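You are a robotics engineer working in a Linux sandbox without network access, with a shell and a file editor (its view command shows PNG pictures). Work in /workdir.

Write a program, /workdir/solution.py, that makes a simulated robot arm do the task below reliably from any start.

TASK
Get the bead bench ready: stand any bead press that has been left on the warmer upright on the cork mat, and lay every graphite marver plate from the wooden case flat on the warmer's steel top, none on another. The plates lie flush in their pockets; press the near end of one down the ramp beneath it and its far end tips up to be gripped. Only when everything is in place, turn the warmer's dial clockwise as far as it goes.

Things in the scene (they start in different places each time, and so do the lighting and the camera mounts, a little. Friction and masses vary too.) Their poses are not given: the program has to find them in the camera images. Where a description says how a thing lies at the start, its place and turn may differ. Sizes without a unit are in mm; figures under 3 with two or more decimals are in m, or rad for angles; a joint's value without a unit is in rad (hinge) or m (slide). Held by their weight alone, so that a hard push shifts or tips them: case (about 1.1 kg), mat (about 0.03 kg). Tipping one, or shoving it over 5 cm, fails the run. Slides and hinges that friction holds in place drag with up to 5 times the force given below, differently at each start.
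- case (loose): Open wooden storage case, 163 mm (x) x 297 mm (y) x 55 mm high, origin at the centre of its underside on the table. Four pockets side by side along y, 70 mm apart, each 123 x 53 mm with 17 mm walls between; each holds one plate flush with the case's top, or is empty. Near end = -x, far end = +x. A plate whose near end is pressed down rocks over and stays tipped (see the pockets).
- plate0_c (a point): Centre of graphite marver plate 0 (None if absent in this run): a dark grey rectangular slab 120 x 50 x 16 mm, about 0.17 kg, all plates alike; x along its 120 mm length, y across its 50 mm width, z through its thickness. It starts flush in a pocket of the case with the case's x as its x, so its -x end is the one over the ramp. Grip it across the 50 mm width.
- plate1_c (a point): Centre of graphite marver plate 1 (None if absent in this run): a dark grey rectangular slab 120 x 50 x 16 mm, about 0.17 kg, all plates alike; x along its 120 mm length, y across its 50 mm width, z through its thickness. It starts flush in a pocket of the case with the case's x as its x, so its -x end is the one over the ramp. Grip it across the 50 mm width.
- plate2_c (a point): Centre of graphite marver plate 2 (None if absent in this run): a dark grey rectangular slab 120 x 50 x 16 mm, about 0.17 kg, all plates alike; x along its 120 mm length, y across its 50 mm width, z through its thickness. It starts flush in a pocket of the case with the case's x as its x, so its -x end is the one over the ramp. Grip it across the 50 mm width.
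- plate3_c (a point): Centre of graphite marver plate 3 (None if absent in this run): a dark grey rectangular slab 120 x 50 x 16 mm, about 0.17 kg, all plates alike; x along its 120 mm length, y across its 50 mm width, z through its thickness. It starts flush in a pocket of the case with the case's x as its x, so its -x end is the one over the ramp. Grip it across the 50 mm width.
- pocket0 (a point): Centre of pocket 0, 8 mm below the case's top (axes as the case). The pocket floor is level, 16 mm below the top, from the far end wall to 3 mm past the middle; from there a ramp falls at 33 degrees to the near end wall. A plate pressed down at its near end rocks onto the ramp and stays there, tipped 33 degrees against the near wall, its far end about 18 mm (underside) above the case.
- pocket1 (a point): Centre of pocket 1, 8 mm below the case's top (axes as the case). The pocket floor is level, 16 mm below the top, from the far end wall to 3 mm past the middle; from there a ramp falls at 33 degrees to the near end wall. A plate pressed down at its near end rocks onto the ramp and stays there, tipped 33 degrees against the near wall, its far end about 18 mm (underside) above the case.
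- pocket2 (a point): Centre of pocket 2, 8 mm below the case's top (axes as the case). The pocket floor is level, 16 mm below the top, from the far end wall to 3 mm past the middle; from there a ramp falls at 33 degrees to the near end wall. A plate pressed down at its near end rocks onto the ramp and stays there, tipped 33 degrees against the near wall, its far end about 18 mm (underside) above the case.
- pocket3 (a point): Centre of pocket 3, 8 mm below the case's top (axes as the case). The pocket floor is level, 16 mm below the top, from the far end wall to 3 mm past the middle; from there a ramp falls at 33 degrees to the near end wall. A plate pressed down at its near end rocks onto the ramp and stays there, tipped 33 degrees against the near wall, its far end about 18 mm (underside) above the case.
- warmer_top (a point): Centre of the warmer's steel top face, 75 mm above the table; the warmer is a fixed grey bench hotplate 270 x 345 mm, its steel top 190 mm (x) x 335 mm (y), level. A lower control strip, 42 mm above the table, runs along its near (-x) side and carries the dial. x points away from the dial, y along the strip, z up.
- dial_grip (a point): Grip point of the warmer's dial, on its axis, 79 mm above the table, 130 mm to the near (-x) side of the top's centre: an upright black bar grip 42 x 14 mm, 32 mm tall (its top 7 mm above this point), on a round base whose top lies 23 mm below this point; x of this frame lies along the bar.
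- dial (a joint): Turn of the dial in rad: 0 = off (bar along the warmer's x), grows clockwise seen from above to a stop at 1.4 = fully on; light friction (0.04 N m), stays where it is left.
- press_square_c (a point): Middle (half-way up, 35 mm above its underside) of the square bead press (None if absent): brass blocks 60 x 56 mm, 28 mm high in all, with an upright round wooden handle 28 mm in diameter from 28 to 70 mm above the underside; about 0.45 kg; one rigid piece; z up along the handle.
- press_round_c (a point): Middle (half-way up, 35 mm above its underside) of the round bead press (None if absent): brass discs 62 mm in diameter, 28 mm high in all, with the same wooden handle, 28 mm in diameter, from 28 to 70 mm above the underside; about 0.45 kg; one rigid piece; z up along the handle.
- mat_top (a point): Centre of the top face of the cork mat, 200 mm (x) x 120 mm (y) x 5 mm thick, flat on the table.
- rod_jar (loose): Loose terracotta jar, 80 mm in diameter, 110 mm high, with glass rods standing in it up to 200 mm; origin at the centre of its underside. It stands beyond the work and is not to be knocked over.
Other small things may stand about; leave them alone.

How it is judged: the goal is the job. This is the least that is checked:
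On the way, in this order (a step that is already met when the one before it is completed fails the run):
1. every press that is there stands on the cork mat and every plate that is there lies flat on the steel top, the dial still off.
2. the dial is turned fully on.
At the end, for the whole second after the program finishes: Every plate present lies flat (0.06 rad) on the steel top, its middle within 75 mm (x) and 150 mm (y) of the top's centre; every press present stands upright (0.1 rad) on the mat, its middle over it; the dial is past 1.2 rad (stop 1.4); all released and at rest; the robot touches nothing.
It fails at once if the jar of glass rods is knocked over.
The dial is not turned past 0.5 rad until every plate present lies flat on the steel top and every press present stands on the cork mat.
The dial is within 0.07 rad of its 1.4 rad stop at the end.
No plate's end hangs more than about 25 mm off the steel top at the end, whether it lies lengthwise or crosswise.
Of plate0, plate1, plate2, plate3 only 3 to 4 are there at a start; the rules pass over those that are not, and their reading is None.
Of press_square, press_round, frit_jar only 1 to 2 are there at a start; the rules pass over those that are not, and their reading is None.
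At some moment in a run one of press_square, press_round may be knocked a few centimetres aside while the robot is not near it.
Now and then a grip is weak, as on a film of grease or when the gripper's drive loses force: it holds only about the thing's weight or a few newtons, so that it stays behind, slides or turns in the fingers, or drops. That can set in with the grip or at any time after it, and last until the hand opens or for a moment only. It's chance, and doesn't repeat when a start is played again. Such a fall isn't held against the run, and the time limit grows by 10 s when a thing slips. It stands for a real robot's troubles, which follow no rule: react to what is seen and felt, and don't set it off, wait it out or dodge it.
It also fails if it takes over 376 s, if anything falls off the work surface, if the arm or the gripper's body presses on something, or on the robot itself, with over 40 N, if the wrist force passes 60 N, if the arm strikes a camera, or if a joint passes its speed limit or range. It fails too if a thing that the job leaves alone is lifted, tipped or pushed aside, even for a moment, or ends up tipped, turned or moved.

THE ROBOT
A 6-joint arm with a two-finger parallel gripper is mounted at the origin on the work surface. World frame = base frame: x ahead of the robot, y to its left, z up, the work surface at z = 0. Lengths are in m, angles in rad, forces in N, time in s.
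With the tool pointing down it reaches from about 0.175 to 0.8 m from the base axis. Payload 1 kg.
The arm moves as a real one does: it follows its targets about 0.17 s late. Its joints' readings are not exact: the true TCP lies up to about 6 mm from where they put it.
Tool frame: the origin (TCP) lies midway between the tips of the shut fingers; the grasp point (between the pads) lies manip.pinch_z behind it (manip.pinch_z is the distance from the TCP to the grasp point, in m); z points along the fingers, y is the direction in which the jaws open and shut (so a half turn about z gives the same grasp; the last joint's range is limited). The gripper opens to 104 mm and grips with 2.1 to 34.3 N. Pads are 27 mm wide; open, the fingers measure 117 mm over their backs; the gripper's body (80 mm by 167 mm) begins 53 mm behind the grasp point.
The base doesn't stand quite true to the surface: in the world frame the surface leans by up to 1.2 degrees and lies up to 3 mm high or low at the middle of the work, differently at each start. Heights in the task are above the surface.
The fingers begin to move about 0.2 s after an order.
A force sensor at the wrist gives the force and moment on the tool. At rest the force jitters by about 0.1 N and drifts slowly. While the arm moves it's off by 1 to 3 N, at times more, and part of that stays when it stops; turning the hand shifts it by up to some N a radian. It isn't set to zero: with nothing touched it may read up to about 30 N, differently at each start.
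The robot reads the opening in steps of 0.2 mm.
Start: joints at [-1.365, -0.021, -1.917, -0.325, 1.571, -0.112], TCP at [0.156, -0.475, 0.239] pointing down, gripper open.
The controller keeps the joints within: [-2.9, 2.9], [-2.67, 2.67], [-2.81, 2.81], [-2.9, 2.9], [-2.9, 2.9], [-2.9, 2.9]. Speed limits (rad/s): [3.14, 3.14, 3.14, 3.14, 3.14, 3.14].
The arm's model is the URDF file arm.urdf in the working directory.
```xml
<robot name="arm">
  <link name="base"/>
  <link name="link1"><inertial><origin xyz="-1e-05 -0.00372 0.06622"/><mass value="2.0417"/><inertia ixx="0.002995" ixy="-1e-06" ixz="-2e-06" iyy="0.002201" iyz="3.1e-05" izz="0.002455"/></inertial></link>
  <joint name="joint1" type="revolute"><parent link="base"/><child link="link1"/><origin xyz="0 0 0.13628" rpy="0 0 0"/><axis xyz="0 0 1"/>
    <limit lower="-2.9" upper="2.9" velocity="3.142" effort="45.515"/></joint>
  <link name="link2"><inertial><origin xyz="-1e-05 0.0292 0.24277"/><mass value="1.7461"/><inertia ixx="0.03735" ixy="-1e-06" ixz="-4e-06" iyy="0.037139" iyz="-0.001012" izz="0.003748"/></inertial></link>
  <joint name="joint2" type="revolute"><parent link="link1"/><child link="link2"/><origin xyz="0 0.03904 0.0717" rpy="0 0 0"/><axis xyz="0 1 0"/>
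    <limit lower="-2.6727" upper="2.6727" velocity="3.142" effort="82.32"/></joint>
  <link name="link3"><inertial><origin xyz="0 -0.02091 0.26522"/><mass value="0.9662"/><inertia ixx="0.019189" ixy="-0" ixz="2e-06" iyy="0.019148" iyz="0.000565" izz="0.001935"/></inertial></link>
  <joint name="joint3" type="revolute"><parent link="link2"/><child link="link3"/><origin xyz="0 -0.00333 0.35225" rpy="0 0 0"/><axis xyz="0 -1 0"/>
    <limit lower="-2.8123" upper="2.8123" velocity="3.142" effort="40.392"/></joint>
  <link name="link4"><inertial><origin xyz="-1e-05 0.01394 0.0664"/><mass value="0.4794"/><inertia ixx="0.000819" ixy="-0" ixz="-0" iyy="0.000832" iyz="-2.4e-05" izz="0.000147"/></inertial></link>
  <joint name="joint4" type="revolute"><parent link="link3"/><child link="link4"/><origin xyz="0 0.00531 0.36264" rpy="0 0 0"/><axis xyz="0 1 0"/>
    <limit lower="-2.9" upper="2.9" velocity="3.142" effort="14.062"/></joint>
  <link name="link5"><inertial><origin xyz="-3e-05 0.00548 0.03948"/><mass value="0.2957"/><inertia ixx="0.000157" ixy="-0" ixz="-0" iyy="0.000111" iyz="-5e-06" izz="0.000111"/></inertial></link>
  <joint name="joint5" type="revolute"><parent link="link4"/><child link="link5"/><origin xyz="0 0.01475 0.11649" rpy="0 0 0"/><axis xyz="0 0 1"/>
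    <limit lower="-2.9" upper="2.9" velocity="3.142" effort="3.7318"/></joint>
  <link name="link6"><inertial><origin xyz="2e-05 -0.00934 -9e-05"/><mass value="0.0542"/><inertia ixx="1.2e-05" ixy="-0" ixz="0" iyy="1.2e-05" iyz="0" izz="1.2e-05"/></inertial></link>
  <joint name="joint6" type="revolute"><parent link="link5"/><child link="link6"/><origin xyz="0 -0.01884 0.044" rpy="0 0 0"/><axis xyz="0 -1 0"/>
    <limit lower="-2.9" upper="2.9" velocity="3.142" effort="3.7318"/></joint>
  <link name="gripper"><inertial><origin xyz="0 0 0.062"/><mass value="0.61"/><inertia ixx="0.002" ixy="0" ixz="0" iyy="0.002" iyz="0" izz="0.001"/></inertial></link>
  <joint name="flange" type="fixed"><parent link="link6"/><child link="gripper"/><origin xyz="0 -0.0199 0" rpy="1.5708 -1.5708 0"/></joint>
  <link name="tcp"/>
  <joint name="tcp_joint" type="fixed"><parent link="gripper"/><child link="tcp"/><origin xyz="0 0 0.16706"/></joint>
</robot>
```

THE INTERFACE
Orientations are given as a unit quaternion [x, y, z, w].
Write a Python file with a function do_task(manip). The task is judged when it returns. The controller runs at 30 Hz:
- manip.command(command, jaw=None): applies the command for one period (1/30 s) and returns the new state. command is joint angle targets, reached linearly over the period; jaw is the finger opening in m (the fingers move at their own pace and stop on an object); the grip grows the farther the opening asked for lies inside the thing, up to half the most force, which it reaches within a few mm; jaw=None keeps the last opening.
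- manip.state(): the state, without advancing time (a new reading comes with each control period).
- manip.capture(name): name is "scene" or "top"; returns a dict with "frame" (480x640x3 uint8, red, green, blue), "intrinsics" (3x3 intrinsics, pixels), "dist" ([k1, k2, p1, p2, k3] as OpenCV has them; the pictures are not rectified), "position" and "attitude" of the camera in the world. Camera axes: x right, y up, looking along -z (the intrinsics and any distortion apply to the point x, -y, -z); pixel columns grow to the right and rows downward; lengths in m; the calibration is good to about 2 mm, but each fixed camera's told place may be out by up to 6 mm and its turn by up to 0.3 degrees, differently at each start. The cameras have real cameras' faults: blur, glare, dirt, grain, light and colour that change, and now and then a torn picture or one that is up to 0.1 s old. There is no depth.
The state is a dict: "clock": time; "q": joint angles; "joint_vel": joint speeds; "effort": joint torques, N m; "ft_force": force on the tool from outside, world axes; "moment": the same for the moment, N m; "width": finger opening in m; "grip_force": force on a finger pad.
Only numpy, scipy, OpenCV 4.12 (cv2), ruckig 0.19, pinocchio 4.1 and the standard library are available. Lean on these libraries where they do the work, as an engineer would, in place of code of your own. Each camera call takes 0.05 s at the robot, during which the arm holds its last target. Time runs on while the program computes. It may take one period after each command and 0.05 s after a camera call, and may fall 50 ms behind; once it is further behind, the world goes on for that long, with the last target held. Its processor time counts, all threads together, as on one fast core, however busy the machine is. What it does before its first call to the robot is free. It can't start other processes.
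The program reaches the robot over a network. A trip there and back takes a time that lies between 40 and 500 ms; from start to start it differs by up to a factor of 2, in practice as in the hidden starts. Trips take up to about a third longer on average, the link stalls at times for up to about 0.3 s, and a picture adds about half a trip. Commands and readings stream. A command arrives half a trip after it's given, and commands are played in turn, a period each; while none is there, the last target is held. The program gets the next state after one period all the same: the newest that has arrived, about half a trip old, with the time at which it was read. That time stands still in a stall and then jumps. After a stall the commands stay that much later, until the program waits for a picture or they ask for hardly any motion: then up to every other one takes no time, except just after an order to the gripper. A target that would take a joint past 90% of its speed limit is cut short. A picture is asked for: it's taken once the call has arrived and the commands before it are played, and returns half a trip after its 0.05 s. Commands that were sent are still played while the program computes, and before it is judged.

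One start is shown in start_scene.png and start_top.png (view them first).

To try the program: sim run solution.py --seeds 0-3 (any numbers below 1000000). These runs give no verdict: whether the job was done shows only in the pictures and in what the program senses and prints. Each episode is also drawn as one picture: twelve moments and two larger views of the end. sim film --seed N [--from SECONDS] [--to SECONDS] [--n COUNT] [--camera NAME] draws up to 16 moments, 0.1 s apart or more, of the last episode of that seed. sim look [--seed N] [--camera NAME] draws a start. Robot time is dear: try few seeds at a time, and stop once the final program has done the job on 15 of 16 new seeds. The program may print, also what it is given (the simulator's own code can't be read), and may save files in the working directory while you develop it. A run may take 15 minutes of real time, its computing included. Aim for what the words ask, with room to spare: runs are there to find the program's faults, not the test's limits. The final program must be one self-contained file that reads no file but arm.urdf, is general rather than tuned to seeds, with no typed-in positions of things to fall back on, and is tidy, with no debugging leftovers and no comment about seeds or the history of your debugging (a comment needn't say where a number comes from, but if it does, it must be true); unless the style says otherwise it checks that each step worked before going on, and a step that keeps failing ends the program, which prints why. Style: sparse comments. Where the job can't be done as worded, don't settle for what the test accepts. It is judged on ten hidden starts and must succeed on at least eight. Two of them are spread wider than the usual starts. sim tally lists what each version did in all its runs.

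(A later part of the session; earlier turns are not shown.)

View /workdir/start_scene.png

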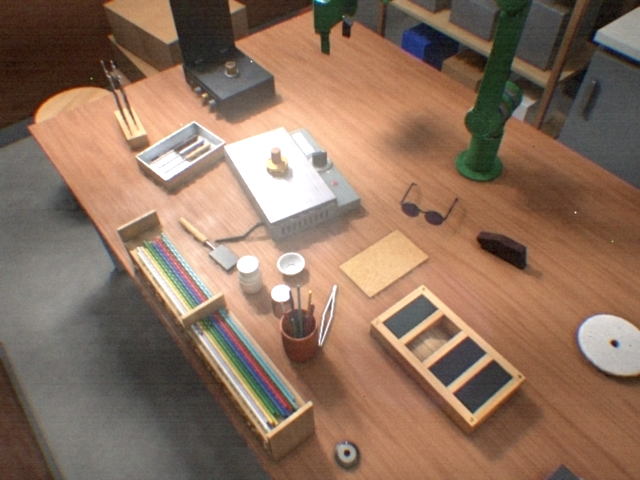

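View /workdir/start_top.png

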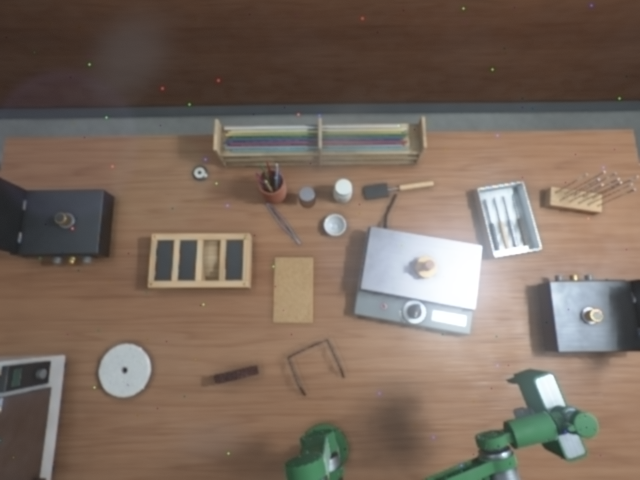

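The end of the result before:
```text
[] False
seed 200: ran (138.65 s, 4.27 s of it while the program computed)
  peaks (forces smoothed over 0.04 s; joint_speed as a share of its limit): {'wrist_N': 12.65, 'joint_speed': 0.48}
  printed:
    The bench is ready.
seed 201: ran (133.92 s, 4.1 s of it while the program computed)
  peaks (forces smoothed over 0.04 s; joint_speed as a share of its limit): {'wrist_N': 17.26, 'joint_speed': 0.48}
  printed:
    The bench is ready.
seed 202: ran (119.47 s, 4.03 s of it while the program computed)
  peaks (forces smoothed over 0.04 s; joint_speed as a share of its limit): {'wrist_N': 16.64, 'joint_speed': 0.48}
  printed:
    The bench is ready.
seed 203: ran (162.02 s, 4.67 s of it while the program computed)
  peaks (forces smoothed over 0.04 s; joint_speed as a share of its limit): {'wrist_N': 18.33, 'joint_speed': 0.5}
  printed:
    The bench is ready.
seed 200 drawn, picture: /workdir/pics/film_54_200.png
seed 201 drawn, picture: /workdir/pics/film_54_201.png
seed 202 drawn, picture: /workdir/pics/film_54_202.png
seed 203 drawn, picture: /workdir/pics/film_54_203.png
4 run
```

```bash
cd /workdir && cat > ends.py <<'E'
import cv2,sys,glob,numpy as np
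im=[cv2.imread(sorted(glob.glob('pics/film_*_%s.png'%s))[-1])[675:] for s in sys.argv[1:]]
out=[]
for s,i in zip(sys.argv[1:],im):
    a=cv2.resize(i[90:340,100:500],(720,450),interpolation=cv2.INTER_CUBIC); b=cv2.resize(i[40:415,600:1200],(720,450),interpolation=cv2.INTER_CUBIC)
    cv2.putText(a,s,(5,25),0,.8,(0,255,255),2); out.append(np.hstack([a,b]))
cv2.imwrite('pics/ends.png',np.vstack(out))
E
python ends.py 200 201 202 203; sim tally | tail -3
```

View /workdir/pics/ends.png

```text
version 14, dev.py: 3 runs, on seeds 100-102; peak wrist force 16 N, highest fall 0 mm, largest shift of a thing to be left alone 8 mm
version 15, dev.py: 4 runs, on seeds 104-107; peak wrist force 19 N, highest fall 0 mm, largest shift of a thing to be left alone 11 mm
version 16, solution.py as it stands: 4 runs, on seeds 200-203; peak wrist force 18 N, highest fall 0 mm, largest shift of a thing to be left alone 9 mm
```

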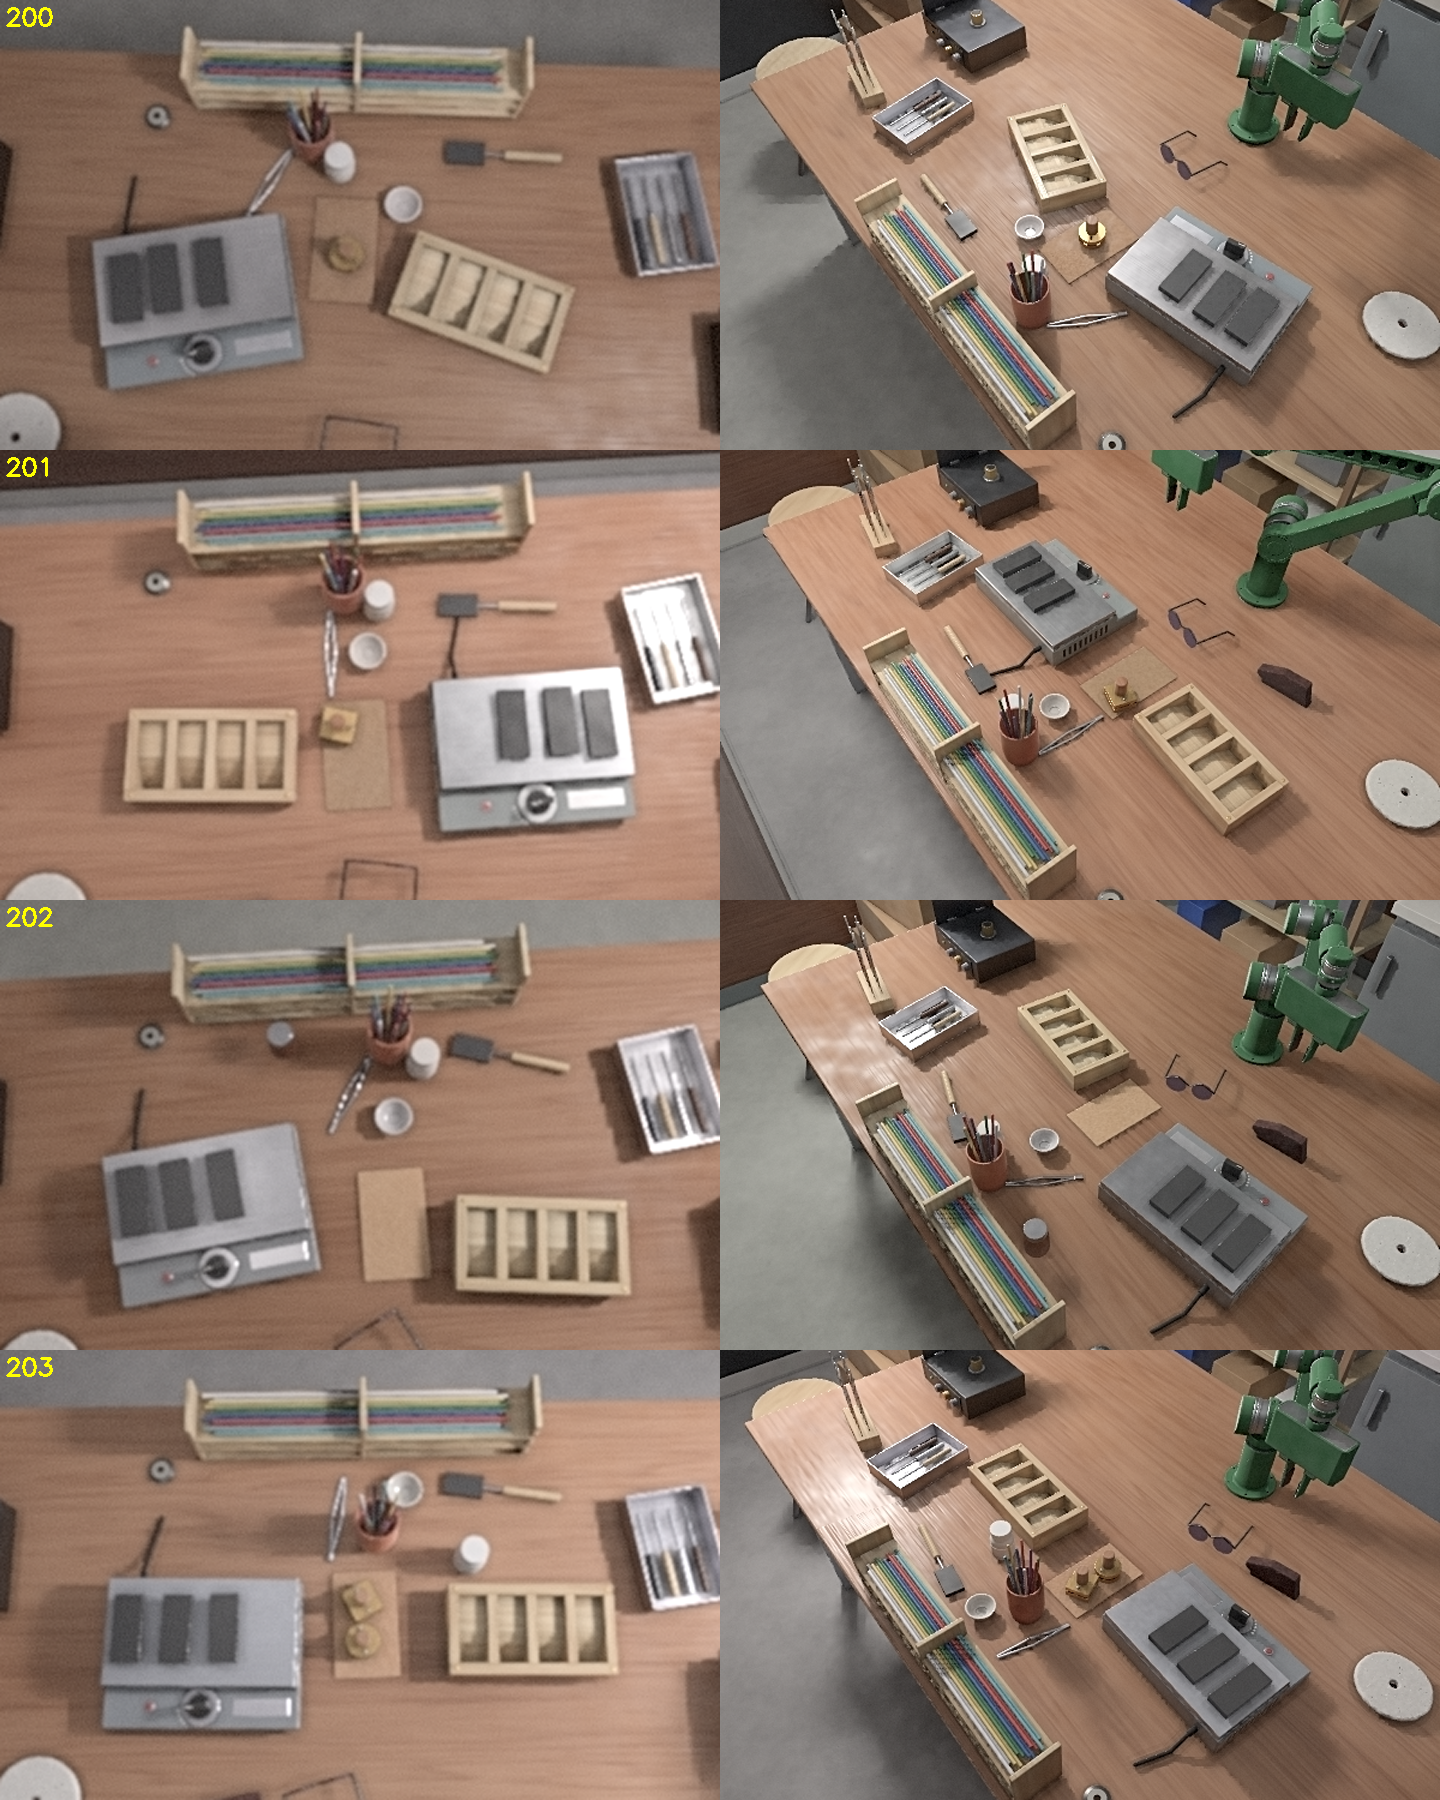

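View /workdir/pics/film_54_201.png

```bash
cd /workdir && sim run solution.py --seeds 204-207; python ends.py 204 205 206 207; sim tally | tail -1
```

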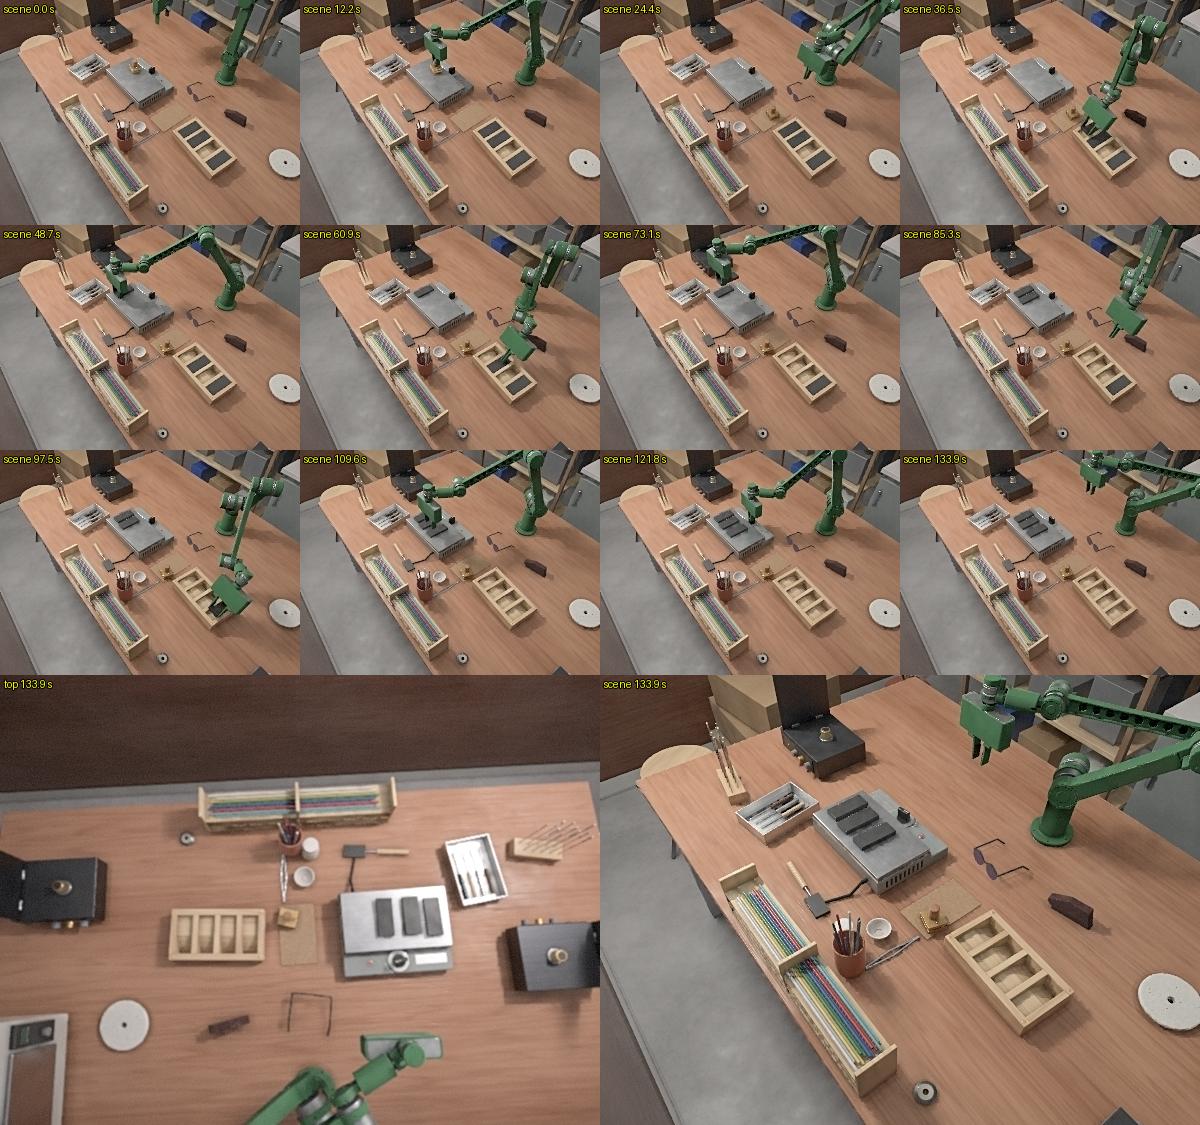

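```text
seed 204: ran (151.8 s, 4.82 s of it while the program computed)
  peaks (forces smoothed over 0.04 s; joint_speed as a share of its limit): {'wrist_N': 15.49, 'joint_speed': 0.5}
  printed:
    The bench is ready.
seed 205: ran (166.52 s, 4.42 s of it while the program computed)
  peaks (forces smoothed over 0.04 s; joint_speed as a share of its limit): {'wrist_N': 25.12, 'joint_speed': 0.49}
  printed:
    The bench is ready.
seed 206: refused: no start without overlap in 40 draws; the last: tweezers (tweezers_c1) and rod_jar (rod_jar_c0) overlap by 5.0 mm
seed 207: ran (245.46 s, 6.21 s of it while the program computed)
  peaks (forces smoothed over 0.04 s; joint_speed as a share of its limit): {'wrist_N': 20.48, 'joint_speed': 0.51}
  printed:
    moving a press: the press was missed
    moving a press: the press was missed
    moving a press: the press was missed
    The bench is ready.
seed 204 drawn, picture: /workdir/pics/film_57_204.png
seed 205 drawn, picture: /workdir/pics/film_57_205.png
seed 207 drawn, picture: /workdir/pics/film_57_207.png
4 run; prints shown for 3 of 4 runs
version 16, solution.py as it stands: 7 runs, on seeds 200-205,207; peak wrist force 25 N, highest fall 0 mm, largest shift of a thing to be left alone 9 mm
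Traceback (most recent call last):
  File "/workdir/ends.py", line 2, in <module>
    im=[cv2.imread(sorted(glob.glob('pics/film_*_%s.png'%s))[-1])[675:] for s in sys.argv[1:]]
                   ~~~~~~~~~~~~~~~~~~~~~~~~~~~~~~~~~~~~~~~~~^^^^
IndexError: list index out of range
```

```bash
cd /workdir && python ends.py 204 205 207; sim film --seed 201 --from 36 --to 50 --n 12
```

View /workdir/pics/film_57_207.png

View /workdir/pics/ends.png

```text
picture: /workdir/pics/part_0_201.png
```

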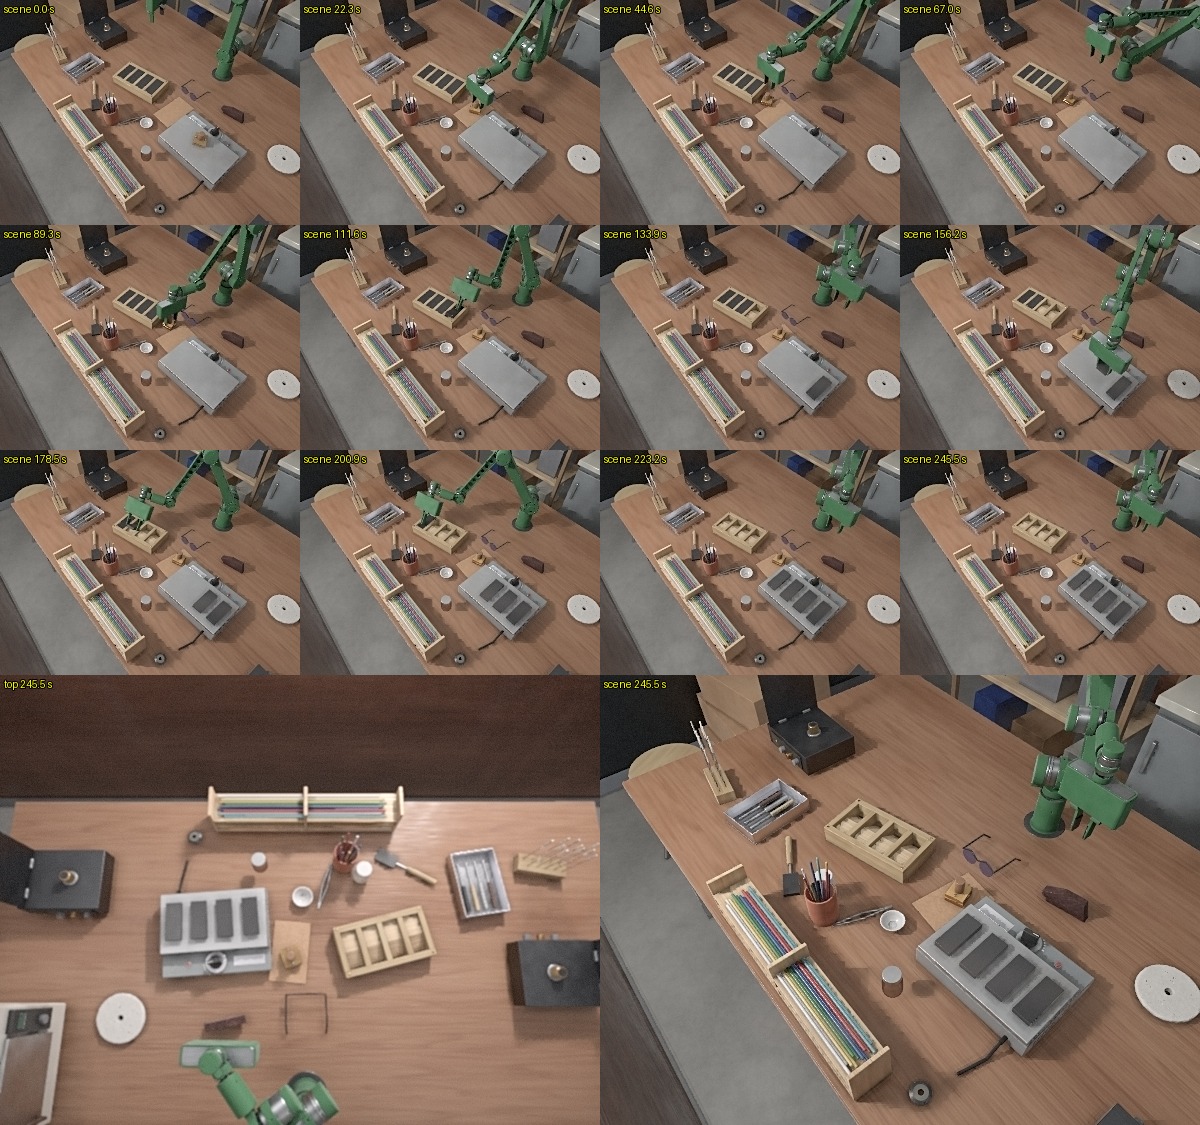

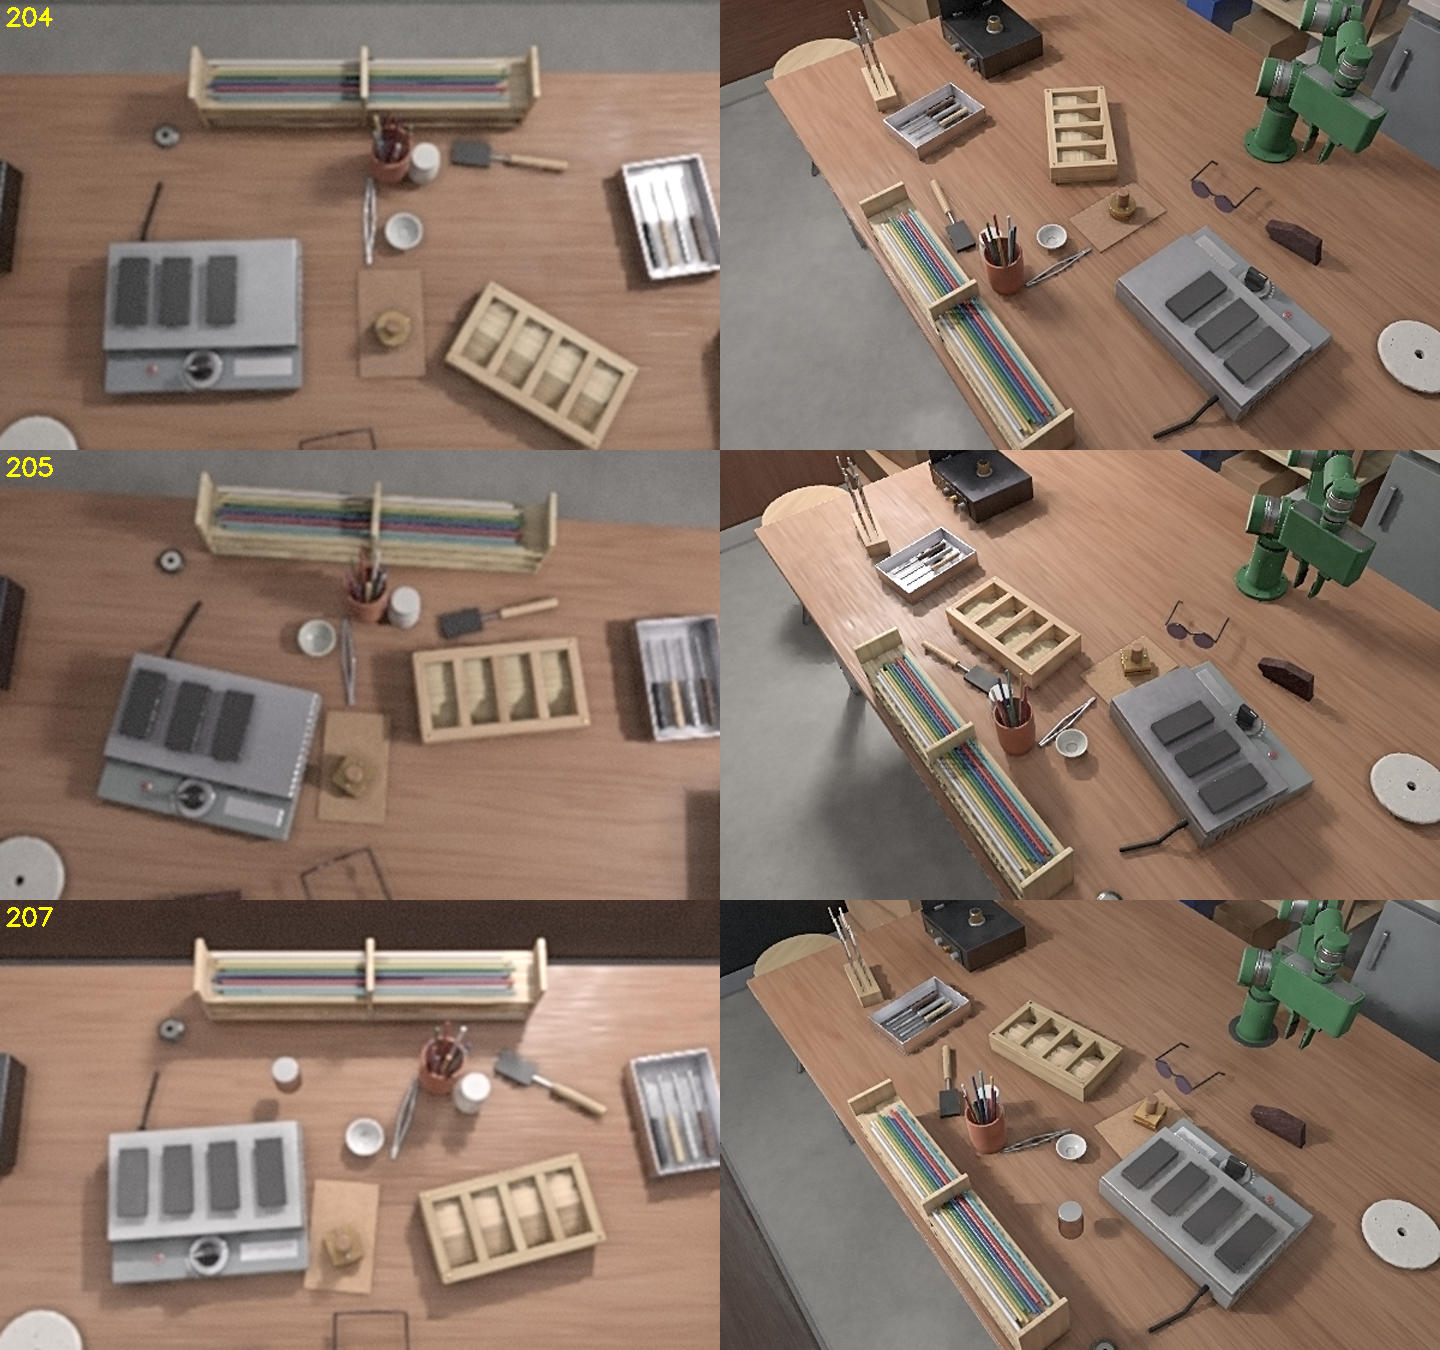

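View /workdir/pics/part_0_201.png

```bash
cd /workdir && sim film --seed 207 --from 26 --to 92 --n 16 --camera top; sim film --seed 207 --from 26 --to 92 --n 16
```

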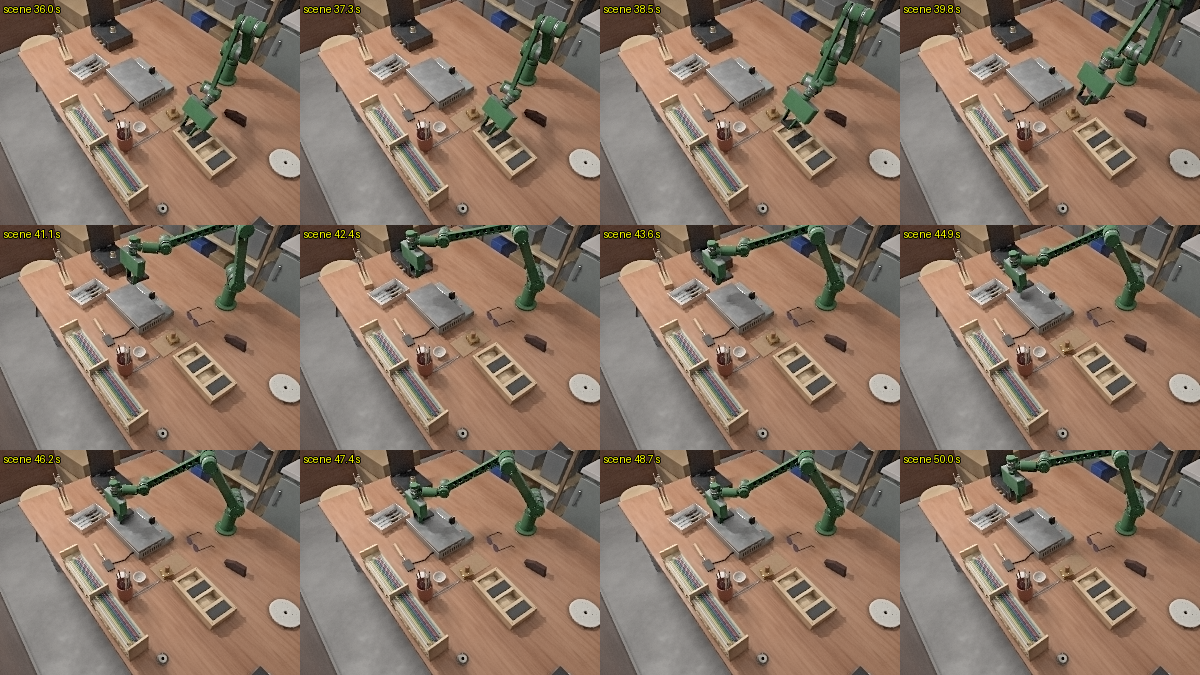

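```text
picture: /workdir/pics/part_1_207.png
picture: /workdir/pics/part_2_207.png
```

View /workdir/pics/part_1_207.png

View /workdir/pics/part_2_207.png

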